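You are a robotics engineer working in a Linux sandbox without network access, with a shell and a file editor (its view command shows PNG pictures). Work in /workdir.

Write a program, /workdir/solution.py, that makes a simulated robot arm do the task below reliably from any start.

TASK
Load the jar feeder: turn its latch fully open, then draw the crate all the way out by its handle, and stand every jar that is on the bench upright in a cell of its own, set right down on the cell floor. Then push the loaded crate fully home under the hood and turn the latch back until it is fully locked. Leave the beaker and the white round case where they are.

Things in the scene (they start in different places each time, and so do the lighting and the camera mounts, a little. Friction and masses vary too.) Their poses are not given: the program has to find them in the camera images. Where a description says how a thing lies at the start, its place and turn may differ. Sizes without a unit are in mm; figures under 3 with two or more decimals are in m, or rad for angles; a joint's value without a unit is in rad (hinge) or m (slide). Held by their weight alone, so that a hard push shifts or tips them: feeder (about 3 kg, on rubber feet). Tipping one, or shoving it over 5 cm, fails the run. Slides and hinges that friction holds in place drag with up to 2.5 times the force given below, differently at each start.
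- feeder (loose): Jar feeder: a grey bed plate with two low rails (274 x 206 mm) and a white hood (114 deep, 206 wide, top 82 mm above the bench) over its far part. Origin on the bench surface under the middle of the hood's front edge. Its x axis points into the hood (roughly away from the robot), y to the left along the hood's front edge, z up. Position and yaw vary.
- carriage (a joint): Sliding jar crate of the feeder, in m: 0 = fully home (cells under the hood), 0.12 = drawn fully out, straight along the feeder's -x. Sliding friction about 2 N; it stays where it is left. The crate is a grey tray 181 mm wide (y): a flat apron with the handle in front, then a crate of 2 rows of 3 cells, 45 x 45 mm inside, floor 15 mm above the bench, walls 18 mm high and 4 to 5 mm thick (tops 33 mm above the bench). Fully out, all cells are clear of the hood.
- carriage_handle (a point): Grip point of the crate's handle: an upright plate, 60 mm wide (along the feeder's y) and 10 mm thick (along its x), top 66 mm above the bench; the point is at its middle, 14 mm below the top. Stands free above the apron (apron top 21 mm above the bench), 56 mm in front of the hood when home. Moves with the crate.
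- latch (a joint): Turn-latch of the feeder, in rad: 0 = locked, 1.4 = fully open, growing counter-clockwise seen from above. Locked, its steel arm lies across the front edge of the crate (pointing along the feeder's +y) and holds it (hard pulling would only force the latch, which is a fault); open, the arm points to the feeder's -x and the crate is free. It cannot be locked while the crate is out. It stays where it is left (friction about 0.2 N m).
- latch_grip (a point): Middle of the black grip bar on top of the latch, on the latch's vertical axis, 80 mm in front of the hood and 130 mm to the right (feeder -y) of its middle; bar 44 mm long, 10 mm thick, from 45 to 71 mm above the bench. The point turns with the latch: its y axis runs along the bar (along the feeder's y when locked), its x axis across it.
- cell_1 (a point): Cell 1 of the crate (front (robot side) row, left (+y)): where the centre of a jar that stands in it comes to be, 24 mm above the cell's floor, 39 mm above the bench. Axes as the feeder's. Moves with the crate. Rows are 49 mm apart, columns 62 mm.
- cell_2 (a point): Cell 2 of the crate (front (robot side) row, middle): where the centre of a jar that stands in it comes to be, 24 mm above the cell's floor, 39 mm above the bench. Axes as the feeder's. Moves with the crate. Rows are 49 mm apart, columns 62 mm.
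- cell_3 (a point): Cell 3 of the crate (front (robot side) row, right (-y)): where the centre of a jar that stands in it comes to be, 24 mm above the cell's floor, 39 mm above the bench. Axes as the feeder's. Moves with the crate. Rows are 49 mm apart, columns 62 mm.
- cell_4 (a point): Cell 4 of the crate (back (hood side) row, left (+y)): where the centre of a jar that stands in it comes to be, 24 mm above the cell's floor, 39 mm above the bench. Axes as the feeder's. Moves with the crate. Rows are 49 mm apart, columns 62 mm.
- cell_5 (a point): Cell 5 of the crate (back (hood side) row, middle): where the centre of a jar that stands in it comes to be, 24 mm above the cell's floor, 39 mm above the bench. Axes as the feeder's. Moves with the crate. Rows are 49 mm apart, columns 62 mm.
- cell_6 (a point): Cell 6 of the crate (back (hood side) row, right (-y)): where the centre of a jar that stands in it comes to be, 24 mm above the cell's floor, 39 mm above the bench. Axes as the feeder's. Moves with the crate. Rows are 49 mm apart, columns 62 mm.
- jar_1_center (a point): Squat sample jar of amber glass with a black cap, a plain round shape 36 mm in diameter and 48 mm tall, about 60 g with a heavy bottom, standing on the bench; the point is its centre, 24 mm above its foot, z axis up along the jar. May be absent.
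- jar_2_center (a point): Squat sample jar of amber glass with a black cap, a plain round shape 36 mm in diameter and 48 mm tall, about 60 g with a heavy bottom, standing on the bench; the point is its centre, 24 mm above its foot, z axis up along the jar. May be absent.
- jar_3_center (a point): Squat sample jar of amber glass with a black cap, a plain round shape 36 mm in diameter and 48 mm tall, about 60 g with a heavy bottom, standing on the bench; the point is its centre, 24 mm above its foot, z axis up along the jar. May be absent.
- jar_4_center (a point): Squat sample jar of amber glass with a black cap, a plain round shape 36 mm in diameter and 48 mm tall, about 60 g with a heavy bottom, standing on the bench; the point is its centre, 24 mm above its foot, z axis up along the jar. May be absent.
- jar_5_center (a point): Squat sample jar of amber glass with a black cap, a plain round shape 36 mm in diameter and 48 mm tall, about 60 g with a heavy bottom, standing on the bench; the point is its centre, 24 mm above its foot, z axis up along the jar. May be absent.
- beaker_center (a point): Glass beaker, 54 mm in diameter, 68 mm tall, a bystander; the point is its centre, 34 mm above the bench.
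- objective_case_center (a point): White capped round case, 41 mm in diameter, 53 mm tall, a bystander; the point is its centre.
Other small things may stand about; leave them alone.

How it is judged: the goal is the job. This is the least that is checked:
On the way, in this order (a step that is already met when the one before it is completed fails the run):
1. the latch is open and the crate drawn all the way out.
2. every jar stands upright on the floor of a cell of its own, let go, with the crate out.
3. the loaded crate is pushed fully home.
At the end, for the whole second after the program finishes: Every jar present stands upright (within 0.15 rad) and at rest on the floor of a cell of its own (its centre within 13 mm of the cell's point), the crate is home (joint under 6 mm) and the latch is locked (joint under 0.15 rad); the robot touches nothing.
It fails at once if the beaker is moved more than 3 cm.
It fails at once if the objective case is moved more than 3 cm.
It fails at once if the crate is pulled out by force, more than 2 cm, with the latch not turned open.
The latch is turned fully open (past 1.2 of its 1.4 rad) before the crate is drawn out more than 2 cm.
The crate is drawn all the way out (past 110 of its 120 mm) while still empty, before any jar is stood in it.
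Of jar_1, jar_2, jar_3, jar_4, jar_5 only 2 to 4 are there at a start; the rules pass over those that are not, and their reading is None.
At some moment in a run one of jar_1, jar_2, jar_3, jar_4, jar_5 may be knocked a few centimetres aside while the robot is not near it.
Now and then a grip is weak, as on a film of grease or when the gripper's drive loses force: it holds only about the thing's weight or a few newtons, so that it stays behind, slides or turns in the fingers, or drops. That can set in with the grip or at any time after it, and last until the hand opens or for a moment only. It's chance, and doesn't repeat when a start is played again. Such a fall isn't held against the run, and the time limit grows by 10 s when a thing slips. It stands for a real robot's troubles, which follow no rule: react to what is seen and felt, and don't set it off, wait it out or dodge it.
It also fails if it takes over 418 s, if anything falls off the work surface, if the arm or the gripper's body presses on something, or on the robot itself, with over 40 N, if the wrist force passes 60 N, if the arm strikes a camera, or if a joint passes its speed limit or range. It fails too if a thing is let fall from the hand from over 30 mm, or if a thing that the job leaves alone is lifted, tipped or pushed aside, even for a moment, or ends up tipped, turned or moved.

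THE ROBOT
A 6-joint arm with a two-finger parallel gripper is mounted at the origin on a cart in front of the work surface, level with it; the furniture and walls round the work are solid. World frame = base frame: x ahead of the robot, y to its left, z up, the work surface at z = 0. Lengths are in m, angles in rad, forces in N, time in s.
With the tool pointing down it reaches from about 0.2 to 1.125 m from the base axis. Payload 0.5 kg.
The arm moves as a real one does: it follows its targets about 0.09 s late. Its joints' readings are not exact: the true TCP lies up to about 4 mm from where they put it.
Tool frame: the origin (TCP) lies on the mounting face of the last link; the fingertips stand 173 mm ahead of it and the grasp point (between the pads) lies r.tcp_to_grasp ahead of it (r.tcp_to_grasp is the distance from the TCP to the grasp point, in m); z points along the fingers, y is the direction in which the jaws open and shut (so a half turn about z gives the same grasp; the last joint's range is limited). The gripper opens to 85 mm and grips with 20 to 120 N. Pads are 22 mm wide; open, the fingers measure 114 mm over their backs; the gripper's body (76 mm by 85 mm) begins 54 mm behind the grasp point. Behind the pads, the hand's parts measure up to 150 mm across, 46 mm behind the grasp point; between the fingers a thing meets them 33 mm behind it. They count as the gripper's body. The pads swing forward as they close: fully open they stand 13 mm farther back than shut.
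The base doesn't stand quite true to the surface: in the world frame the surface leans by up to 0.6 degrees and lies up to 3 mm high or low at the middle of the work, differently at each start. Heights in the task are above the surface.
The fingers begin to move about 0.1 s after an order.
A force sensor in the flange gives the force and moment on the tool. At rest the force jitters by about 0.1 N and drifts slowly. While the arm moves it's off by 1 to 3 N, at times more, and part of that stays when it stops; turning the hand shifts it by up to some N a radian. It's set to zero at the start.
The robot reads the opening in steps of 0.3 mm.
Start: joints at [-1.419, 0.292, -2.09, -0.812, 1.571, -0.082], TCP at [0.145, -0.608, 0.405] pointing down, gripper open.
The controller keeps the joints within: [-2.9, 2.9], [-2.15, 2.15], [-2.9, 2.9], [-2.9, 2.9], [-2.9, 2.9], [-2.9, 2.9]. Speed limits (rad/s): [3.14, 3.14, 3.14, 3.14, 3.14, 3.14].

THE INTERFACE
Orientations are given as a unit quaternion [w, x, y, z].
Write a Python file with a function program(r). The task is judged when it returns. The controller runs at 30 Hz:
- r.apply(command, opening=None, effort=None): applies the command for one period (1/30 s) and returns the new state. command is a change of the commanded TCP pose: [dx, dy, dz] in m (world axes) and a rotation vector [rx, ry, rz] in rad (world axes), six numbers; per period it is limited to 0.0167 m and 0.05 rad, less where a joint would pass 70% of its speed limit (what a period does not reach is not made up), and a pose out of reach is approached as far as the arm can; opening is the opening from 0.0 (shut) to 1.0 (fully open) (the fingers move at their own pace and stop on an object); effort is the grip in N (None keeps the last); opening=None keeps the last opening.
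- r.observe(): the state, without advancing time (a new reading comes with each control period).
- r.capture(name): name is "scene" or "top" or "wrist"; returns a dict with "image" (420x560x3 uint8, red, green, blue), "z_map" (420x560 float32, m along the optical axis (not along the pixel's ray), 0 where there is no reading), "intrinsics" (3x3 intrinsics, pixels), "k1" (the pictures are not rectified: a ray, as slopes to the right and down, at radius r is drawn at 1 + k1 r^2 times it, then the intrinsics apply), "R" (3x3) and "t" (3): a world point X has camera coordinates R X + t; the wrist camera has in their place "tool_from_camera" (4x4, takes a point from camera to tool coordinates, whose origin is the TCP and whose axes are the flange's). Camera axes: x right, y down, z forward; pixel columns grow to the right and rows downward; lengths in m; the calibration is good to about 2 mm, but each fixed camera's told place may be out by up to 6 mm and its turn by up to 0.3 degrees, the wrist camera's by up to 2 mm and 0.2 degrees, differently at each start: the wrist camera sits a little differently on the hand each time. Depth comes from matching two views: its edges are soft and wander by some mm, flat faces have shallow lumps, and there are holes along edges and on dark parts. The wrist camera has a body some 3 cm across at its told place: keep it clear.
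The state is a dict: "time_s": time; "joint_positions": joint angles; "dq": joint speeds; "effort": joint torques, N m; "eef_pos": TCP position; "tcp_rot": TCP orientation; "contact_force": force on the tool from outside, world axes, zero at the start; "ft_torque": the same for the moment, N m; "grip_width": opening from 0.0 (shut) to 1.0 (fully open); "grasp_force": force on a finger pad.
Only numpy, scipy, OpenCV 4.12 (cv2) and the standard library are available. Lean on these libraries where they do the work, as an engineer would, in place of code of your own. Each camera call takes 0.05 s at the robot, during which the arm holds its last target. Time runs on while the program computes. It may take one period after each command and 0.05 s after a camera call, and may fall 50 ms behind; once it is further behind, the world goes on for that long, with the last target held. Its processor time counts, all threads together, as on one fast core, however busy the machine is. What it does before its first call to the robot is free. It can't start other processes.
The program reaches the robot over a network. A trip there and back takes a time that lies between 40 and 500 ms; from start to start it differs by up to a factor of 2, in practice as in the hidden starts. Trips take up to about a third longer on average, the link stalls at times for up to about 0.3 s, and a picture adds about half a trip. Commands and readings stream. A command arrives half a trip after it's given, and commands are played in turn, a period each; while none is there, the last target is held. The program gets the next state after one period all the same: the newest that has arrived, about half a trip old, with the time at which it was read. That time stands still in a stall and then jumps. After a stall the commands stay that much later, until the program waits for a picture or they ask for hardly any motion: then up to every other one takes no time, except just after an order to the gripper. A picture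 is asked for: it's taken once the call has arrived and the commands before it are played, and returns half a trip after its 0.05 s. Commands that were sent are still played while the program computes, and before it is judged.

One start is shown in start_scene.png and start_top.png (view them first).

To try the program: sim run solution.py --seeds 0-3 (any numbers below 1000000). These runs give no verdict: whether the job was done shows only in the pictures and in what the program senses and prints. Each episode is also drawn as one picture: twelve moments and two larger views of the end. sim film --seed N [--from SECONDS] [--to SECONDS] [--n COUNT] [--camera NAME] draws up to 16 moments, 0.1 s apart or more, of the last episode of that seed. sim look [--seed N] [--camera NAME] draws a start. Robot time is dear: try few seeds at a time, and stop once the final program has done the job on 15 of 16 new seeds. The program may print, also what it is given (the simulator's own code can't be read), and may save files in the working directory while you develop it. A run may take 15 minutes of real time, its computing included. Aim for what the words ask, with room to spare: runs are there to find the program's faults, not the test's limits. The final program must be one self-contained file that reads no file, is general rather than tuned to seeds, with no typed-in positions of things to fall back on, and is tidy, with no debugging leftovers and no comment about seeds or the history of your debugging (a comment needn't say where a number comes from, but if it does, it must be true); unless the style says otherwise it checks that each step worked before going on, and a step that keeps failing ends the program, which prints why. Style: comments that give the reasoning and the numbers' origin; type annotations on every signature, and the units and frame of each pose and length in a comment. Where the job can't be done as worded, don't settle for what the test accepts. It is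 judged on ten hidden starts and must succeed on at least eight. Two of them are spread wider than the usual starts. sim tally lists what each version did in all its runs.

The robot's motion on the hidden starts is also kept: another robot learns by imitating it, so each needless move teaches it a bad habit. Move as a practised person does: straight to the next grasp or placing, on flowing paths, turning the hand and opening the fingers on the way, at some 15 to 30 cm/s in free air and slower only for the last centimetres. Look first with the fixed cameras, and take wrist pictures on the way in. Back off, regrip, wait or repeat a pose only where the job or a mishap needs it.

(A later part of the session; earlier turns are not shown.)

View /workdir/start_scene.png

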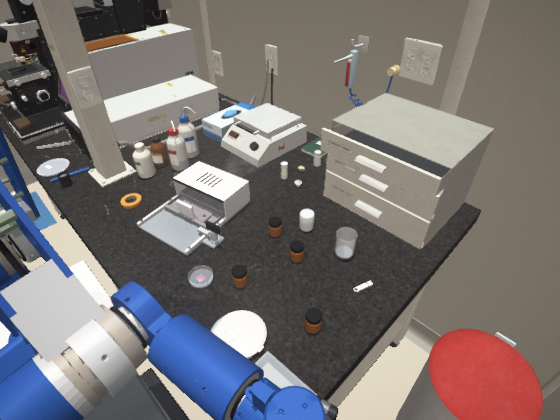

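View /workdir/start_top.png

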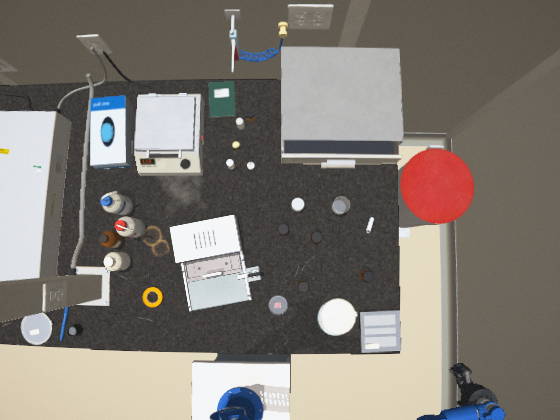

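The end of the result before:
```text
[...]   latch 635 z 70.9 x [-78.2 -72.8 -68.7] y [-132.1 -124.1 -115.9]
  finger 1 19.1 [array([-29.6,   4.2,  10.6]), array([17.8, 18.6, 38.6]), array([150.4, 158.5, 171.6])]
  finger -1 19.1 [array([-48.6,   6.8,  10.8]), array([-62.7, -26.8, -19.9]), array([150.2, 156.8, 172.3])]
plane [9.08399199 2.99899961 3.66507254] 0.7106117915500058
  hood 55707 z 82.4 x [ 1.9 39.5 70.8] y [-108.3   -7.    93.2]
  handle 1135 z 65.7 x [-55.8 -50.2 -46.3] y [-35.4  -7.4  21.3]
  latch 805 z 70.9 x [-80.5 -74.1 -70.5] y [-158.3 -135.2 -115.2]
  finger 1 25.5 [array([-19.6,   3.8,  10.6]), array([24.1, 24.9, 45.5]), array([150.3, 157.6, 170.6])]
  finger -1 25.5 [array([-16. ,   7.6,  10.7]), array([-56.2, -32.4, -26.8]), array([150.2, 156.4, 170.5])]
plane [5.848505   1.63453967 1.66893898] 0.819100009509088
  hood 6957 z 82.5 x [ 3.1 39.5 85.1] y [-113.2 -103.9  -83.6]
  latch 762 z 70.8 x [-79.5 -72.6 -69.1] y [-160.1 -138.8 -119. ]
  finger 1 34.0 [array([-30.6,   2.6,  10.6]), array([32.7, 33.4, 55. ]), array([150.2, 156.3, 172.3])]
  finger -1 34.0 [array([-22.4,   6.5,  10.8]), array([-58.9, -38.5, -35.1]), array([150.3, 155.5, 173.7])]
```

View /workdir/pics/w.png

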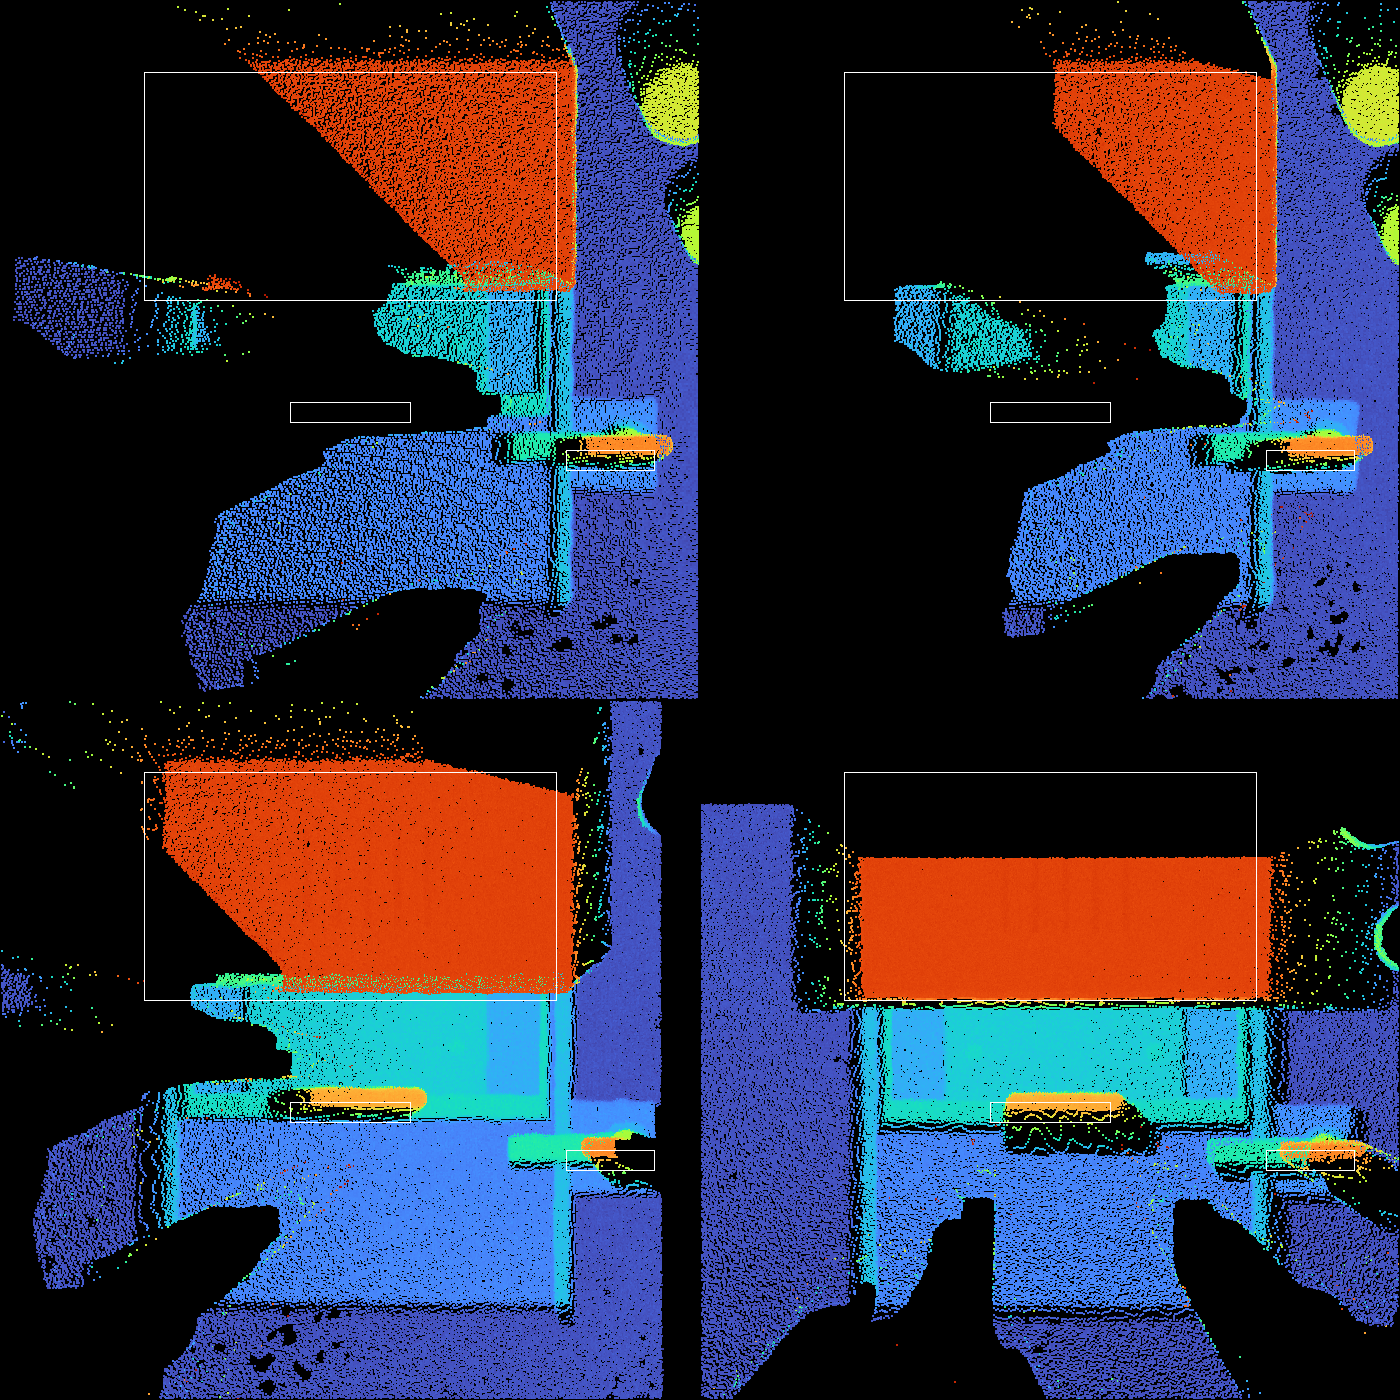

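```bash
cd /workdir; cat > dev/core.py <<'E'
from __future__ import annotations

from collections import deque
from dataclasses import dataclass
from typing import Any, Callable, NamedTuple, Sequence

import cv2
import numpy as np
from scipy.optimize import least_squares
from scipy.spatial.transform import Rotation

Array = np.ndarray
cv2.setNumThreads(1)
PERIOD = 1 / 30
TIP = 0.173
STROKE = 0.085
GRID = 0.001

def rot2(yaw):
    return np.array([[np.cos(yaw), -np.sin(yaw)], [np.sin(yaw), np.cos(yaw)]])

def compose(frame, x, y, yaw=0.0):
    return np.array([*(frame[:2] + rot2(frame[2]) @ [x, y]), frame[2] + yaw])

def local(frame, xy):
    return (xy[..., :2] - frame[:2]) @ rot2(frame[2])

_rays = {}
class View:
    def __init__(self, shot, rot, origin, tol):
        self.image, self.K, self.k1 = shot["image"], shot["intrinsics"], shot["k1"]
        self.rot, self.origin, self.tol = rot, origin, tol
        self.points = camera_points(shot) @ rot.T.astype(np.float32) + origin.astype(np.float32)
        sample = self.points[::5, ::5].reshape(-1, 3)
        dark = self.image[::5, ::5].reshape(-1, 3).max(1) < 110
        sample = sample[dark & (np.abs(sample[:, 2]) < 0.02)].astype(float)
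        self.plane = np.array([0, 0, np.median(sample[:, 2])])
        design = np.c_[sample[:, :2], np.ones(len(sample))]
        for band in (3 * tol, 1.5 * tol, tol):
            near = np.abs(design @ self.plane - sample[:, 2]) < band
            self.plane = np.linalg.lstsq(design[near], sample[near, 2], rcond=None)[0]
        self.height = self.points @ np.float32([-self.plane[0], -self.plane[1], 1]) - np.float32(self.plane[2])

    def bench(self, xy):
        return xy[..., :2] @ self.plane[:2] + self.plane[2]

    def sample(self, picture, frame, half, level, step=GRID):
        nx, ny = (int(round(h / step)) for h in half)
        xy = np.mgrid[-nx:nx + 1, -ny:ny + 1].transpose(1, 2, 0) * step @ rot2(frame[2]).T + frame[:2]
        cam = (np.dstack([xy, self.bench(xy) + level]) - self.origin) @ self.rot
        slope = cam[..., :2] / cam[..., 2:]
        slope *= 1 + self.k1 * (slope ** 2).sum(-1, keepdims=True)
        pixel = slope * np.diag(self.K)[:2] + self.K[:2, 2]
        return cv2.remap(picture, pixel.astype(np.float32), None, cv2.INTER_LINEAR)

    def evidence(self, level):
        over = self.height - np.float32(level)
        return np.where(over < 2 * self.tol, np.clip(3 * (over / self.tol + 1), -1, 1), 0).astype(np.float32)

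def camera_points(shot):
    depth = shot["z_map"]
    key = shot["intrinsics"].tobytes()
    if key not in _rays:
        rows, cols = np.indices(depth.shape, dtype=np.float32)
        slopes = cv2.undistortPoints(np.dstack([cols, rows]).reshape(-1, 1, 2), shot["intrinsics"], np.array([shot["k1"], 0, 0, 0]))
        _rays[key] = np.dstack([slopes.reshape(*depth.shape, 2), np.ones_like(depth)])
    return _rays[key] * np.where(depth > 0, depth, np.nan)[..., None]

def box_template(hx, hy, rim=0.006):
    nx, ny = int(round((hx + rim) / GRID)), int(round((hy + rim) / GRID))
    x, y = np.mgrid[-nx:nx + 1, -ny:ny + 1] * GRID
    d = np.maximum(np.abs(x) - hx, np.abs(y) - hy)
    return (np.clip(-d / (1.5 * GRID), -1, 1) * (d > -rim)).astype(np.float32)

def disc_template(r, rim=0.006):
    n = int(round((r + rim) / GRID))
    d = np.hypot(*np.mgrid[-n:n + 1, -n:n + 1]) * GRID - r
    return (np.clip(-d / (1.5 * GRID), -1, 1) * (d < rim)).astype(np.float32)

def vertex(v, i):
    if not 0 < i < len(v) - 1: return float(i)
    c = v[i - 1] - 2 * v[i] + v[i + 1]
    return i + (0.5 * (v[i - 1] - v[i + 1]) / c if c < 0 else 0)

def match(view, template, level, guess, reach, turns=(0.0,)):
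    ev = view.evidence(level)
    half = (np.array(template.shape) // 2) * GRID + reach
    scores, poses = [], []
    for turn in turns:
        frame = compose(guess, 0, 0, turn)
        s = cv2.matchTemplate(view.sample(ev, frame, half, level), template, cv2.TM_CCORR)
        i, j = np.unravel_index(s.argmax(), s.shape)
        shift = (np.array([vertex(s[:, j], i), vertex(s[i], j)]) - np.array(s.shape) // 2) * GRID
        scores.append(s[i, j] / np.abs(template).sum()); poses.append(compose(frame, *shift))
    k = vertex(scores, int(np.argmax(scores)))
    return np.array([np.interp(k, range(len(poses)), c) for c in np.transpose(poses)]), max(scores)

HOOD = box_template(.057, .103); BAR = box_template(.005, .022); HANDLE = box_template(.005, .030); CAP = disc_template(.018)

def find_hood(view):
    mask = (np.abs(view.height - 0.082) < view.tol * 1.5) & (view.image.min(2) > 120)
    mask = cv2.morphologyEx(mask.astype(np.uint8), cv2.MORPH_OPEN, np.ones((2, 2)))
    n, labels, stats, _ = cv2.connectedComponentsWithStats(mask)
    best = []
    for i in 1 + np.flatnonzero(stats[1:, cv2.CC_STAT_AREA] > 800):
        xy = view.points[labels == i][:, :2]; xy = xy[np.isfinite(xy[:, 0])]
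        centre, (a, b), angle = cv2.minAreaRect(xy)
        yaw = (np.radians(angle) + (np.pi / 2 if a > b else 0) + np.pi / 2) % np.pi - np.pi / 2
        best.append((abs(min(a, b) - .114) + abs(max(a, b) - .206), *centre, yaw))
    return np.array(min(best)[1:])

def hand_rotation(pose):
    return Rotation.from_euler("ZYX", [pose[3], pose[4], np.pi])

class Arm:
    def __init__(self, r):
        self.r = r
        self.state = r.observe()
        rot = Rotation.from_quat(self.state["tcp_rot"], scalar_first=True)
        yaw, pitch, _ = rot.as_euler("ZYX")
        self.rot, self.tcp = rot, self.state["eef_pos"].copy()
        self.pose = np.array([*(self.tcp + rot.apply([0, 0, TIP])), yaw, pitch])
        self.cam_shift = None
    def step(self, pose, gap=None, effort=None):
        rot = hand_rotation(pose); tcp = pose[:3] - rot.apply([0, 0, TIP])
        self.state = self.r.apply(np.r_[tcp - self.tcp, (rot * self.rot.inv()).as_rotvec()], None if gap is None else gap / STROKE, effort)
        self.pose, self.rot, self.tcp = pose, rot, tcp
    def hold(self, t):
        for _ in range(round(t / PERIOD)): self.step(self.pose)
    def move(self, legs, blend=0.5, turn=1.3):
        raw = [self.pose]
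        for goal, speed in legs:
            goal = np.array(goal, float); d = goal - raw[-1]
            n = max(1, int(np.ceil(max(np.linalg.norm(d[:3]) / speed, np.linalg.norm(d[3:]) / turn) / PERIOD)))
            raw += list(np.linspace(raw[-1], goal, n + 1)[1:])
        w = np.hanning(round(blend / PERIOD) + 2)[1:-1]; w /= w.sum()
        q = deque([self.pose] * len(w), len(w))
        for p in raw[1:] + [raw[-1]] * (len(w) - 1):
            q.append(p); self.step(w @ np.array(q))
    def look(self):
        self.hold(0.1)
        shot = self.r.capture("wrist"); s = self.state = self.r.observe()
        T = shot["tool_from_camera"]
        if self.cam_shift is None:
            p = camera_points(shot).reshape(-1, 3) @ T[:3, :3].T + T[:3, 3]
            p = p[(p[:, 2] > .148) & (p[:, 2] < .166)]; h = s["grip_width"] * STROKE / 2
            face = p[(np.abs(p[:, 0]) < .007) & (np.abs(p[:, 1] - h) < .005)]
            edge = p[(np.abs(p[:, 0] - .011) < .004) & (np.abs(np.abs(p[:, 1]) - h - .004) < .002)]
            self.cam_shift = np.array([.011 - np.median(edge[:, 0]), h - np.median(face[:, 1]), 0]); print('cam', self.cam_shift * 1e3, len(face), len(edge))
        R = Rotation.from_quat(s["tcp_rot"], scalar_first=True)
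        return View(shot, R.as_matrix() @ T[:3, :3], s["eef_pos"] + R.apply(T[:3, 3] + self.cam_shift), .003)
    def fixed(self, name):
        shot = self.r.capture(name)
        return View(shot, shot["R"].T, -shot["R"].T @ shot["t"], .008)
E
cat > dev/wrap.py <<'E'

import pickle as _pk, traceback as _tb
class _Rec:
    def __init__(s, r): s.r=r; s.log=[]; s.pics=[]; s.tcp_to_grasp=r.tcp_to_grasp; s.cmd=np.zeros(6); s.op=1.0
    def apply(s,c,opening=None,effort=None):
        st=s.r.apply(c,opening,effort); s.cmd=s.cmd+c
        if opening is not None: s.op=opening
        s.log.append((st,s.cmd,s.op)); return st
    def observe(s): return s.r.observe()
    def capture(s,n):
        c=s.r.capture(n); s.pics.append((n,c,s.r.observe(),len(s.log))); return c
_program=program
def program(r):
    rec=_Rec(r)
    try: _program(rec)
    except Exception: print(_tb.format_exc())
    f='data/r_%d.pkl'%int(abs(rec.pics[0][1]['t'][0])*1e6)
    _pk.dump(dict(log=rec.log,pics=rec.pics),open(f,'wb')); print('LOG',f)
E
cat > dev/ex2.py <<'E'
def program(r):
    arm=Arm(r); top=arm.fixed('top'); hood=find_hood(top)
    hood,sc=match(top,HOOD,.082,hood,.008,np.linspace(-.04,.04,5)); F=compose(hood,-.054,0); print(F,sc)
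    H=.11
    L=compose(F,-.08,-.13); arm.step(arm.pose,.036,60)
    arm.move([([*L[:2],H,L[2]-np.pi/2,0],.28)],.6); v=arm.look()
    hood,sc=match(v,HOOD,.082,hood,.02,np.linspace(-.02,.02,5)); F=compose(hood,-.054,0); print('F',F,sc)
    L,sc=match(v,BAR,.071,compose(F,-.08,-.13),.008,np.linspace(-.15,.15,7)); print('L',local(F,L),L[2]-F[2],sc)
    z=v.bench(L)+.050; y=F[2]-np.pi/2
    arm.move([([*L[:2],.085,y,0],.15),([*L[:2],z,y,0],.1)],.4); arm.step(arm.pose,0,60); arm.hold(1)
    arm.move([([*L[:2],z,y+1.4,0],.1)],.4,1.0); arm.hold(1); arm.step(arm.pose,.03); arm.hold(.3)
    G=compose(F,-.056,0)
    arm.move([([*L[:2],H,y+1.4,0],.2),([*G[:2],H,y,0],.25)],.6); v=arm.look()
    hood,sc=match(v,HOOD,.082,hood,.01,np.linspace(-.02,.02,5)); F=compose(hood,-.054,0); print('F',F,sc)
    L,sc=match(v,BAR,.071,compose(F,-.08,-.13),.008,np.linspace(-.1,1.6,35)); print('L',local(F,L),L[2]-F[2],sc)
    if L[2]-F[2]<1.2: return
    G,sc=match(v,HANDLE,.066,compose(F,-.056,0),.008); print('G',local(F,G),sc)
    z=v.bench(G)+.042; y=F[2]-np.pi/2
    arm.move([([*G[:2],.085,y,0],.15),([*G[:2],z,y,0],.1)],.4); arm.step(arm.pose,0,30); arm.hold(1)
    G1=compose(G,-.108,0); G2=compose(G,-.122,0)
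    arm.move([([*G1[:2],z+v.bench(G1)-v.bench(G),y,0],.12),([*G2[:2],z+v.bench(G2)-v.bench(G),y,0],.01)],.4); arm.hold(1); arm.step(arm.pose,.03); arm.hold(.3)
    C=compose(F,-.09,0)
    arm.move([([*G2[:2],H,y,0],.2)],.6); v=arm.look()
    arm.move([([*C[:2],H,F[2],0],.2)],.6); v=arm.look()
    J=np.array([.402,-.187,0]); arm.step(arm.pose,.054)
    arm.move([([*J[:2],H,F[2],0],.25)],.6); v=arm.look()
    J,sc=match(v,CAP,.048,J,.04); print('J',J,sc); z=v.bench(J)+.023
    if sc<.5: return
    arm.move([([*J[:2],.085,F[2],0],.15),([*J[:2],z,F[2],0],.1)],.4); arm.step(arm.pose,0,25); arm.hold(1)
    C=compose(F,-.04,-.062)
    arm.move([([*J[:2],.12,F[2],0],.2),([*C[:2],.12,F[2],0],.25)],.6); v=arm.look()
    C=compose(F,-.09,.062)
    arm.move([([*C[:2],.12,F[2],0],.25)],.6); v=arm.look()
    arm.move([([*J[:2],.12,F[2],0],.25),([*J[:2],z+.005,F[2],0],.15),([*J[:2],z-.003,F[2],0],.005)],.5); arm.hold(1); arm.step(arm.pose,.054); arm.hold(.5)
E
cat dev/core.py dev/ex2.py dev/wrap.py > dev/t.py; sim run dev/t.py --seeds 14
cat > dev/show.py <<'E'
import sys; from u import *
from scipy.spatial.transform import Rotation as Ro
d=pickle.load(open(sys.argv[1],'rb')); A=[]
sel=[int(a) for a in sys.argv[2:]] or range(len(d['pics']))
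for k in sel:
    n,c,s,i=d['pics'][k]
    if n=='wrist':
        T=np.eye(4); T[:3,:3]=Ro.from_quat(s['tcp_rot'],scalar_first=True).as_matrix(); T[:3,3]=s['eef_pos']; T=np.linalg.inv(T@c['tool_from_camera'])
        P,ok=cloud(c,T[:3,:3],T[:3,3])
    else: P,ok=cloud(c)
    im=np.ascontiguousarray(c['image'][...,::-1]); cv2.putText(im,'%d t=%.1f'%(k,s['time_s']),(5,20),0,.6,(0,255,0),2)
    A.append(np.vstack([im,col(P[...,2],ok,-.01,.13)]))
w=3 if len(A)<=6 else 4
while len(A)%w: A.append(A[0]*0)
cv2.imwrite('pics/w.png',np.vstack([np.hstack(A[i:i+w]) for i in range(0,len(A),w)]))
E
cat > dev/tr.py <<'E'
import sys,pickle,numpy as np
from scipy.spatial.transform import Rotation as Ro
d=pickle.load(open(sys.argv[1],'rb')); a,b,k=float(sys.argv[2]),float(sys.argv[3]),int(sys.argv[4]); p0=d['log'][0][0]['eef_pos']
np.set_printoptions(suppress=True,linewidth=200)
for s,c,op in d['log'][::k]:
    if a<=s['time_s']<=b: print('%.2f'%s['time_s'],(s['eef_pos']*1e3-[0,0,173]).round(1),((s['eef_pos']-p0-c[:3])*1e3).round(1),'yaw %.3f'%Ro.from_quat(s['tcp_rot'],scalar_first=True).as_euler('ZYX')[0],'F',s['contact_force'].round(1),'Mz %.2f'%s['ft_torque'][2],'w %.1f/%.0f g %.1f'%(s['grip_width']*85,op*85,s['grasp_force']))
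E
```

```text
seed 14: ran (36.88 s)
  peaks (forces smoothed over 0.04 s; joint_speed as a share of its limit): {'wrist_N': 25.36, 'joint_speed': 0.46}
  printed:
    [ 0.61829098 -0.01097266 -0.29238019] 0.65421003
    cam [0.6907733  0.84322872 0.        ] 348 275
    F [ 0.62329278 -0.02189785 -0.31238019] 0.32815737
    L [-0.07833702 -0.13343364] 0.08453373908996581 0.9455026
    F [ 0.62130593 -0.01877297 -0.29238019] 0.69030935
    L [-0.08005325 -0.12943336] 1.3653909683227536 0.6753765
    G [-0.05632188 -0.00223553] 0.93795794
    J [ 0.40766429 -0.1908228   0.        ] 0.92888933
    LOG data/r_94402.pkl
seed 14 drawn, picture: /workdir/pics/film_18_14.png
1 run
```

```bash
cd /workdir; cp data/r_94402.pkl data/ex2.pkl; python3 dev/show.py data/ex2.pkl 1 2 3 4 6 7; python3 dev/tr.py data/ex2.pkl 4 19 4;  python3 dev/tr.py data/ex2.pkl 32.5 39 3
```

View /workdir/pics/w.png

```text
4.00 [ 504.2 -112.6  111.1] [-2.   6.8 15.8] yaw -1.863 F [-0.5  0.6  0. ] Mz 0.00 w 36.0/36 g 0.0
4.13 [ 504.3 -112.7  111. ] [-3.2 11.3 30.4] yaw -1.863 F [-0.9  0.4  0.1] Mz 0.01 w 36.0/36 g 0.0
4.28 [ 505.5 -113.6  106.4] [-2.2 11.2 39.1] yaw -1.864 F [-0.7  0.6  0.7] Mz 0.01 w 36.0/36 g 0.0
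4.41 [ 507.2 -118.8   94.3] [-0.5  6.  38.6] yaw -1.872 F [-0.3  1.3 -1. ] Mz 0.01 w 36.0/36 g 0.0
4.53 [ 508.3 -123.4   79.9] [ 0.6  1.4 29.6] yaw -1.880 F [-0.2  0.2  0. ] Mz 0.01 w 36.0/36 g 0.0
4.62 [ 509.  -124.9   71.6] [ 1.3 -0.1 21.9] yaw -1.882 F [-0.8 -0.1  0.2] Mz 0.00 w 36.0/0 g 0.0
4.78 [ 510.2 -125.9   57.6] [ 2.4 -1.1  7.9] yaw -1.883 F [-0.1  0.6  0.2] Mz -0.00 w 36.0/0 g 0.0
4.93 [ 509.  -125.6   51.1] [ 1.2 -0.8  1.4] yaw -1.884 F [ 0.3  0.5 -0.4] Mz 0.00 w 36.0/0 g 0.0
5.08 [ 508.4 -125.4   50.7] [ 0.6 -0.6  1. ] yaw -1.884 F [ 0.   0.4 -0.1] Mz 0.01 w 26.5/0 g 0.0
5.22 [ 506.7 -124.8   50.4] [-1.  -0.   0.7] yaw -1.880 F [-9.7  2.1 24.8] Mz 0.47 w 8.6/0 g 61.7
5.34 [ 506.7 -124.8   50.5] [-1.1 -0.   0.8] yaw -1.880 F [-9.7  2.6 19.2] Mz 0.46 w 8.6/0 g 60.8
5.48 [ 506.7 -124.8   50.5] [-1.1 -0.   0.8] yaw -1.880 F [-9.8  2.6 19.3] Mz 0.46 w 8.6/0 g 60.8
5.61 [ 506.7 -124.8   50.5] [-1.1 -0.   0.8] yaw -1.880 F [-9.4  2.7 19.4] Mz 0.46 w 8.6/0 g 60.8
5.74 [ 506.7 -124.8   50.5] [-1.1 -0.   0.8] yaw -1.880 F [-9.4  2.4 19.4] Mz 0.46 w 8.6/0 g 60.8
5.88 [ 506.7 -124.8   50.5] [-1.1 -0.   0.8] yaw -1.880 F [-9.8  2.4 19.5] Mz 0.46 w 8.6/0 g 60.8
6.02 [ 506.7 -124.8   50.5] [-1.1 -0.   0.8] yaw -1.880 F [-9.6  2.3 19.5] Mz 0.46 w 8.6/0 g 60.8
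6.12 [ 506.7 -124.8   50.5] [-1.1 -0.   0.8] yaw -1.873 F [-9.9  2.5 19.3] Mz 0.21 w 8.6/0 g 59.9
6.29 [ 506.7 -124.9   50.5] [-1.  -0.1  0.8] yaw -1.813 F [-8.7  2.6 17.4] Mz -0.25 w 8.6/0 g 59.6
6.42 [ 506.8 -124.9   50.5] [-0.9 -0.1  0.8] yaw -1.699 F [-5.3  1.9 14.1] Mz -0.26 w 8.6/0 g 59.1
6.56 [ 506.9 -124.9   50.6] [-0.8 -0.1  0.9] yaw -1.570 F [-1.8  1.6  8.7] Mz -0.27 w 8.6/0 g 58.5
6.69 [ 507.  -124.9   50.6] [-0.7 -0.1  0.9] yaw -1.440 F [1.7 2.5 4.6] Mz -0.26 w 8.6/0 g 58.4
6.81 [ 507.1 -124.9   50.7] [-0.7 -0.1  1. ] yaw -1.326 F [ 4.2  1.8 -0.7] Mz -0.28 w 8.6/0 g 58.3
6.93 [ 507.2 -124.9   50.7] [-0.6 -0.1  1. ] yaw -1.204 F [ 6.2  1.7 -3.7] Mz -0.28 w 8.6/0 g 58.3
7.05 [ 507.2 -124.9   50.8] [-0.5 -0.1  1.1] yaw -1.090 F [ 8.6  1.1 -7. ] Mz -0.28 w 8.6/0 g 58.2
7.22 [ 507.4 -124.9   50.8] [-0.3 -0.1  1.1] yaw -0.927 F [10.6  1.7 -9.9] Mz -0.28 w 8.6/0 g 58.2
7.33 [ 507.4 -124.9   50.8] [-0.3 -0.1  1.1] yaw -0.824 F [ 10.    2.1 -10.2] Mz -0.28 w 8.6/0 g 58.3
7.47 [ 507.4 -124.8   50.8] [-0.3 -0.   1.1] yaw -0.690 F [ 10.2   3.1 -10.5] Mz -0.29 w 8.6/0 g 58.2
7.62 [ 507.5 -124.8   50.8] [-0.3  0.   1.1] yaw -0.565 F [  9.8   4.  -11. ] Mz -0.28 w 8.6/0 g 58.3
7.73 [ 507.5 -124.8   50.8] [-0.3  0.   1.1] yaw -0.505 F [ 11.    4.  -11.1] Mz -0.28 w 8.6/0 g 58.2
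7.85 [ 507.5 -124.8   50.8] [-0.3  0.   1.1] yaw -0.489 F [ 11.    3.6 -10.7] Mz -0.27 w 8.6/0 g 58.2
8.00 [ 507.5 -124.7   50.8] [-0.3  0.   1.1] yaw -0.486 F [ 11.2   3.9 -11. ] Mz -0.27 w 8.6/0 g 58.2
8.16 [ 507.5 -124.7   50.8] [-0.3  0.   1.1] yaw -0.486 F [ 11.3   3.9 -10.9] Mz -0.26 w 8.6/0 g 58.2
8.28 [ 507.5 -124.7   50.8] [-0.3  0.   1.1] yaw -0.486 F [ 11.6   3.8 -10.9] Mz -0.26 w 8.6/0 g 58.2
8.39 [ 507.5 -124.7   50.8] [-0.3  0.   1.1] yaw -0.486 F [ 11.    3.8 -11. ] Mz -0.27 w 8.6/0 g 58.2
8.53 [ 507.5 -124.8   50.8] [-0.3  0.   1.1] yaw -0.486 F [ 11.1   3.8 -10.9] Mz -0.27 w 8.6/30 g 58.2
8.68 [ 507.5 -124.8   50.8] [-0.3  0.   1.1] yaw -0.486 F [ 11.5   3.9 -10.5] Mz -0.27 w 8.6/30 g 58.2
8.82 [ 507.5 -124.8   50.8] [-0.3  0.   1.1] yaw -0.486 F [ 11.1   4.1 -10.8] Mz -0.27 w 8.6/30 g 58.2
8.96 [ 507.1 -124.9   50.7] [-0.6 -0.1  0.2] yaw -0.484 F [ 0.5  0.5 -0.9] Mz -0.01 w 24.2/30 g 0.0
9.07 [ 507.1 -125.    50.8] [-0.6 -0.2 -6. ] yaw -0.484 F [ 0.2  0.  -0.5] Mz 0.00 w 30.1/30 g 0.0
9.22 [ 507.1 -125.    50.7] [ -0.7  -0.2 -21.6] yaw -0.483 F [0.6 0.3 0.2] Mz -0.02 w 30.1/30 g 0.0
9.34 [ 506.8 -124.9   50.1] [ -1.8  -1.8 -42. ] yaw -0.483 F [ 0.5  0.6 -0.9] Mz -0.00 w 30.1/30 g 0.0
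9.48 [ 506.2 -124.7   58.6] [ -5.8  -8.1 -46.8] yaw -0.483 F [-0.   0.8 -0.8] Mz -0.00 w 30.1/30 g 0.0
9.61 [ 506.7 -124.8   76.6] [-11.5 -20.2 -33.1] yaw -0.487 F [-0.6  0.7 -0.8] Mz -0.01 w 30.1/30 g 0.0
9.75 [ 508.1 -123.7   96.7] [-17.5 -33.5 -13.3] yaw -0.537 F [-0.1 -0.2 -0.6] Mz 0.00 w 30.1/30 g 0.0
9.85 [ 511.2 -118.4  105.2] [-22.  -42.7  -4.8] yaw -0.612 F [ 0.7 -0.3 -1.3] Mz -0.01 w 30.1/30 g 0.0
10.00 [ 518.5 -104.6  109. ] [-22.3 -43.5  -1. ] yaw -0.777 F [ 0.3 -0.8 -0.6] Mz -0.00 w 30.1/30 g 0.0
10.12 [525.4 -91.1 111. ] [-22.9 -44.6   1. ] yaw -0.934 F [ 0.2 -1.9 -0.3] Mz -0.01 w 30.1/30 g 0.0
10.28 [533.8 -74.7 113.8] [-22.1 -42.7   3.8] yaw -1.124 F [-0.6  1.4  0.2] Mz 0.01 w 30.1/30 g 0.0
10.38 [539.9 -63.  114.5] [-23.  -44.6   4.6] yaw -1.260 F [-0.9 -0.2 -0.8] Mz -0.00 w 30.1/30 g 0.0
10.56 [549.5 -44.9 114.7] [-18.3 -35.9   4.7] yaw -1.474 F [-0.3  0.6  0.7] Mz 0.01 w 30.1/30 g 0.0
10.68 [556.6 -31.5 114.8] [-13.2 -26.3   4.8] yaw -1.630 F [-0.7  0.2 -0.6] Mz 0.00 w 30.1/30 g 0.0
10.82 [562.7 -19.8 114.9] [ -7.3 -15.1   4.9] yaw -1.761 F [0.8 0.1 0. ] Mz 0.00 w 30.1/30 g 0.0
11.38 [569.6  -6.2 112. ] [-0.4 -1.5  2. ] yaw -1.885 F [-0.2  0.  -0.1] Mz -0.00 w 30.1/30 g 0.0
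11.51 [569.9  -5.5 111.4] [ 0.3 -0.8  4.4] yaw -1.884 F [-0.5 -0.1  0.3] Mz -0.00 w 30.1/30 g 0.0
11.64 [570.   -5.1 111.2] [ 1.8 -0.4 15.8] yaw -1.883 F [-0.1  0.1  0. ] Mz -0.00 w 30.1/30 g 0.0
11.78 [570.1  -5.  110.6] [ 3.1 -0.3 29.9] yaw -1.883 F [-0.1 -0.8  0.2] Mz -0.00 w 30.1/30 g 0.0
11.90 [570.9  -5.  107.2] [ 4.1 -0.4 39.4] yaw -1.880 F [-0.3  0.6  0.3] Mz 0.01 w 30.1/30 g 0.0
12.02 [571.   -5.   97.9] [ 4.2 -0.4 42.5] yaw -1.872 F [-0.8 -0.1  1.4] Mz 0.00 w 30.1/30 g 0.0
12.17 [568.1  -4.8  79.6] [ 1.4 -0.1 34.6] yaw -1.864 F [-0.6  0.9 -0.4] Mz 0.00 w 30.1/30 g 0.0
12.32 [567.3  -4.7  64.7] [ 0.5 -0.  23.3] yaw -1.863 F [0.1 0.8 0.5] Mz 0.00 w 30.1/30 g 0.0
12.44 [567.1  -4.7  53.3] [ 0.3  0.  12. ] yaw -1.863 F [-0.1  0.4 -0.1] Mz 0.01 w 30.1/0 g 0.0
12.58 [566.8  -4.6  43.9] [0.1 0.  2.6] yaw -1.862 F [0.2 0.2 0. ] Mz 0.01 w 30.1/0 g 0.0
12.68 [566.8  -4.6  41.9] [0.  0.  0.7] yaw -1.862 F [0.1 0.1 0.1] Mz 0.01 w 30.1/0 g 0.0
12.82 [566.8  -4.6  42. ] [0.1 0.  0.7] yaw -1.862 F [-0.1  0.6  0.3] Mz 0.00 w 16.7/0 g 0.0
12.97 [566.5  -4.6  42. ] [-0.3  0.1  0.8] yaw -1.862 F [-3.4  2.1  5.4] Mz 0.12 w 9.5/0 g 32.9
13.12 [566.5  -4.6  42. ] [-0.3  0.1  0.8] yaw -1.862 F [-3.7  2.1  5.1] Mz 0.12 w 9.5/0 g 32.9
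13.25 [566.5  -4.6  42. ] [-0.3  0.1  0.8] yaw -1.862 F [-3.3  2.5  5.1] Mz 0.12 w 9.5/0 g 32.9
13.38 [566.5  -4.6  42. ] [-0.3  0.1  0.8] yaw -1.862 F [-3.8  2.2  5.3] Mz 0.12 w 9.5/0 g 32.9
13.52 [566.5  -4.6  42. ] [ 0.3 -0.1  0.8] yaw -1.862 F [-3.5  2.1  5.3] Mz 0.13 w 9.5/0 g 32.9
13.65 [566.5  -4.6  42. ] [ 6.7 -2.   0.8] yaw -1.862 F [-3.6  2.3  5.5] Mz 0.11 w 9.5/0 g 32.9
13.76 [566.5  -4.6  42. ] [20.1 -6.   0.9] yaw -1.862 F [-3.5  2.2  5.3] Mz 0.11 w 9.5/0 g 32.9
13.88 [565.7  -4.5  42.1] [ 34.1 -10.4   1. ] yaw -1.861 F [ 3.6  2.1 -0.8] Mz 0.12 w 9.2/0 g 32.1
14.03 [558.1  -2.6  41.9] [ 41.2 -12.9   0.9] yaw -1.862 F [5.5 3.6 9.7] Mz 0.14 w 9.5/0 g 33.7
14.16 [549.2   0.1  41.8] [ 47.1 -14.7   0.9] yaw -1.862 F [5.6 2.3 9.9] Mz 0.16 w 9.5/0 g 33.6
14.32 [532.2   5.1  41.7] [ 44.9 -14.1   0.8] yaw -1.862 F [5.  3.2 9.5] Mz 0.16 w 9.5/0 g 33.7
14.44 [518.2   9.3  41.5] [ 45.1 -14.2   0.7] yaw -1.862 F [ 4.   3.  10.6] Mz 0.16 w 9.5/0 g 33.7
14.58 [502.4  14.   41.4] [ 38.3 -12.3   0.6] yaw -1.862 F [3.4 1.9 9.1] Mz 0.17 w 9.5/0 g 33.7
14.68 [491.3  17.3  41.3] [29.7 -9.7  0.5] yaw -1.862 F [ 3.8  1.9 10.2] Mz 0.17 w 9.5/0 g 33.7
14.82 [477.   21.5  41.2] [16.6 -5.8  0.4] yaw -1.862 F [ 4.5  2.2 11.6] Mz 0.16 w 9.5/0 g 33.8
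14.97 [466.1  24.8  41.1] [ 7.  -2.9  0.3] yaw -1.862 F [ 2.7  2.3 11.8] Mz 0.15 w 9.5/0 g 33.9
15.11 [463.7  25.5  41. ] [ 5.8 -2.6  0.3] yaw -1.862 F [ 3.8  1.3 11.7] Mz 0.15 w 9.5/0 g 33.9
15.25 [462.4  25.9  41. ] [ 5.8 -2.6  0.3] yaw -1.862 F [ 3.6  1.7 11.2] Mz 0.16 w 9.5/0 g 33.8
15.35 [461.5  26.1  41. ] [ 6.1 -2.7  0.3] yaw -1.862 F [ 3.3  1.5 11.4] Mz 0.17 w 9.5/0 g 33.9
15.51 [460.   26.6  41. ] [ 5.9 -2.6  0.3] yaw -1.862 F [ 3.6  1.9 11.9] Mz 0.15 w 9.5/0 g 33.9
15.57 [459.4  26.8  41. ] [ 6.6 -2.8  0.3] yaw -1.862 F [ 3.5  1.5 12.3] Mz 0.17 w 9.5/0 g 33.9
15.73 [458.   27.2  41. ] [ 6.3 -2.8  0.2] yaw -1.862 F [ 3.1  1.6 12.1] Mz 0.16 w 9.5/0 g 34.0
15.92 [456.3  27.7  41. ] [ 5.8 -2.6  0.2] yaw -1.862 F [ 3.3  1.8 11.9] Mz 0.18 w 9.5/0 g 34.0
16.05 [455.   28.1  40.9] [ 5.1 -2.4  0.2] yaw -1.862 F [ 2.9  1.6 12.6] Mz 0.18 w 9.5/0 g 34.0
16.07 [454.9  28.1  40.9] [ 5.  -2.4  0.2] yaw -1.862 F [ 3.   1.8 12.3] Mz 0.18 w 9.5/0 g 34.0
16.31 [452.8  28.7  40.9] [ 2.8 -1.7  0.2] yaw -1.862 F [ 3.3  1.2 12.2] Mz 0.16 w 9.5/0 g 34.0
16.40 [452.5  28.8  40.9] [ 2.5 -1.7  0.2] yaw -1.862 F [ 3.5  1.2 12.6] Mz 0.15 w 9.5/0 g 34.0
16.57 [452.2  28.9  40.9] [ 2.3 -1.6  0.2] yaw -1.862 F [ 3.2  1.2 12.1] Mz 0.16 w 9.5/0 g 34.0
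16.69 [452.2  28.9  40.9] [ 2.3 -1.6  0.2] yaw -1.862 F [ 3.4  1.6 12.5] Mz 0.17 w 9.5/0 g 34.0
16.83 [452.2  28.9  40.9] [ 2.3 -1.6  0.2] yaw -1.862 F [ 3.2  1.2 12.3] Mz 0.17 w 9.5/0 g 34.0
16.97 [452.2  28.9  40.9] [ 2.3 -1.6  0.2] yaw -1.862 F [ 3.4  1.1 12.4] Mz 0.17 w 9.5/0 g 34.0
17.10 [452.2  28.9  40.9] [ 2.3 -1.6  0.2] yaw -1.862 F [ 3.4  1.5 12.6] Mz 0.16 w 9.5/0 g 34.0
17.24 [452.2  28.9  40.9] [ 2.3 -1.6  0.2] yaw -1.862 F [ 3.6  1.2 12.3] Mz 0.16 w 9.5/30 g 34.0
17.38 [452.2  28.9  40.9] [ 2.3 -1.6  0.2] yaw -1.862 F [ 3.2  1.4 12.2] Mz 0.16 w 9.5/30 g 34.0
17.51 [452.2  28.9  40.9] [ 2.3 -1.6  0.1] yaw -1.863 F [4.5 1.5 7.7] Mz 0.12 w 9.8/30 g 10.3
17.61 [449.9  29.   39.7] [-0.  -1.5 -2.7] yaw -1.864 F [-0.3  0.4 -0.1] Mz 0.01 w 23.7/30 g 0.0
17.77 [449.2  29.2  39.4] [ -0.7  -1.2 -11.9] yaw -1.864 F [-0.3  0.8 -0.7] Mz 0.01 w 30.1/30 g 0.0
17.91 [449.3  29.8  40.5] [ -0.6  -0.7 -29.3] yaw -1.864 F [-0.6  0.3  0. ] Mz 0.00 w 30.1/30 g 0.0
18.03 [449.2  30.   42.6] [ -0.7  -0.5 -48.7] yaw -1.863 F [ 0.4 -0.  -1.3] Mz 0.01 w 30.1/30 g 0.0
18.15 [448.7  30.1  49.1] [ -1.2  -0.3 -56.1] yaw -1.863 F [ 0.5  0.4 -1.5] Mz 0.00 w 30.1/30 g 0.0
18.28 [447.   30.3  65. ] [ -2.9  -0.2 -44.7] yaw -1.863 F [-1.6  0.4 -1.6] Mz 0.01 w 30.1/30 g 0.0
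18.45 [446.5  30.4  91.5] [ -3.5  -0.1 -18.5] yaw -1.863 F [ 0.4 -0.3 -0.6] Mz 0.00 w 30.1/30 g 0.0
18.97 [449.3  30.3 111.4] [-0.6 -0.2  1.4] yaw -1.863 F [-0.4 -0.2 -0.6] Mz 0.01 w 30.1/30 g 0.0
32.55 [ 407.7 -191.4   30.5] [ 0.  -0.5  4.2] yaw -0.293 F [ 0.2  0.5 -0.8] Mz -0.00 w 34.8/0 g 26.1
32.65 [ 407.7 -191.4   29.5] [ 0.  -0.5  3.7] yaw -0.293 F [ 0.   0.1 -0.4] Mz -0.01 w 34.8/0 g 26.1
32.76 [ 407.7 -191.4   29. ] [ 0.  -0.5  3.7] yaw -0.293 F [ 0.3  0.4 -0.3] Mz -0.01 w 34.8/0 g 26.1
32.83 [ 407.7 -191.4   28.6] [ 0.  -0.5  3.9] yaw -0.293 F [ 0.3 -0.1 -0.8] Mz -0.00 w 34.8/0 g 26.1
32.96 [ 407.7 -191.3   27.9] [ 0.  -0.5  3.6] yaw -0.293 F [ 0.5  0.  -0.4] Mz -0.01 w 34.8/0 g 26.1
33.05 [ 407.7 -191.3   27.4] [ 0.  -0.5  3.6] yaw -0.293 F [ 0.4  0.3 -0.8] Mz -0.01 w 34.8/0 g 26.1
33.16 [ 407.7 -191.3   26.8] [-0.  -0.5  3.5] yaw -0.293 F [ 0.4  0.3 -0.8] Mz -0.01 w 34.8/0 g 26.1
33.21 [ 407.7 -191.3   26.5] [-0.  -0.5  3.7] yaw -0.293 F [ 0.7  0.1 -0.6] Mz -0.01 w 34.8/0 g 26.1
33.34 [ 407.7 -191.3   26.3] [ 0.  -0.5  4. ] yaw -0.293 F [-1.1  0.7  5.3] Mz -0.00 w 34.8/0 g 26.7
33.43 [ 407.7 -191.4   26.2] [ 0.1 -0.5  4.4] yaw -0.293 F [-1.9  1.2  8.4] Mz -0.01 w 34.8/0 g 27.0
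33.56 [ 407.8 -191.4   26.2] [ 0.1 -0.6  4.7] yaw -0.293 F [-2.5  1.9 12.7] Mz -0.00 w 34.8/0 g 27.3
33.64 [ 407.8 -191.4   26.2] [ 0.2 -0.6  4.8] yaw -0.293 F [-2.9  2.2 15.4] Mz -0.00 w 34.8/0 g 27.6
33.75 [ 407.9 -191.4   26.2] [ 0.2 -0.6  4.7] yaw -0.293 F [-3.8  2.7 18.6] Mz 0.00 w 34.8/0 g 27.9
33.85 [ 407.9 -191.5   26.2] [ 0.2 -0.6  4.7] yaw -0.293 F [-4.4  2.9 21.6] Mz 0.00 w 34.8/0 g 28.1
33.96 [ 407.9 -191.5   26.2] [ 0.3 -0.7  4.7] yaw -0.293 F [-5.1  2.9 24.1] Mz 0.00 w 34.8/0 g 28.3
34.05 [ 408.  -191.5   26.2] [ 0.3 -0.7  4.7] yaw -0.293 F [-5.   3.2 25. ] Mz 0.00 w 34.8/0 g 28.4
34.14 [ 408.  -191.5   26.1] [ 0.3 -0.7  4.7] yaw -0.293 F [-5.1  3.1 24.8] Mz 0.00 w 34.8/0 g 28.4
34.26 [ 408.  -191.5   26.2] [ 0.3 -0.7  4.7] yaw -0.293 F [-5.3  3.1 25.2] Mz 0.00 w 34.8/0 g 28.4
34.33 [ 408.  -191.5   26.2] [ 0.3 -0.7  4.7] yaw -0.293 F [-4.9  3.1 25.2] Mz 0.00 w 34.8/0 g 28.4
34.44 [ 408.  -191.5   26.2] [ 0.3 -0.7  4.7] yaw -0.293 F [-5.   3.1 25.1] Mz 0.00 w 34.8/0 g 28.4
34.51 [ 408.  -191.5   26.2] [ 0.3 -0.7  4.7] yaw -0.293 F [-5.   3.  25.4] Mz 0.00 w 34.8/0 g 28.4
34.65 [ 408.  -191.5   26.2] [ 0.3 -0.7  4.7] yaw -0.293 F [-5.   3.3 25. ] Mz 0.00 w 34.8/0 g 28.4
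34.72 [ 408.  -191.5   26.2] [ 0.3 -0.7  4.7] yaw -0.293 F [-5.   3.2 25.3] Mz 0.00 w 34.8/0 g 28.4
34.81 [ 408.  -191.5   26.2] [ 0.3 -0.7  4.7] yaw -0.293 F [-5.1  2.9 25.2] Mz -0.00 w 34.8/54 g 28.4
34.95 [ 408.  -191.5   26.2] [ 0.3 -0.7  4.7] yaw -0.293 F [-4.8  3.3 24.9] Mz 0.00 w 34.8/54 g 28.4
35.03 [ 408.  -191.5   26.2] [ 0.3 -0.7  4.7] yaw -0.293 F [-5.   3.2 25.1] Mz -0.00 w 34.8/54 g 28.4
35.16 [ 407.8 -191.4   25.2] [ 0.2 -0.6  3.7] yaw -0.293 F [-1.2  0.1  0.8] Mz -0.00 w 40.7/54 g 0.0
35.25 [ 407.8 -191.4   23.7] [ 0.1 -0.6  2.2] yaw -0.293 F [ 0.8  0.1 -0.1] Mz -0.00 w 53.2/54 g 0.0
```

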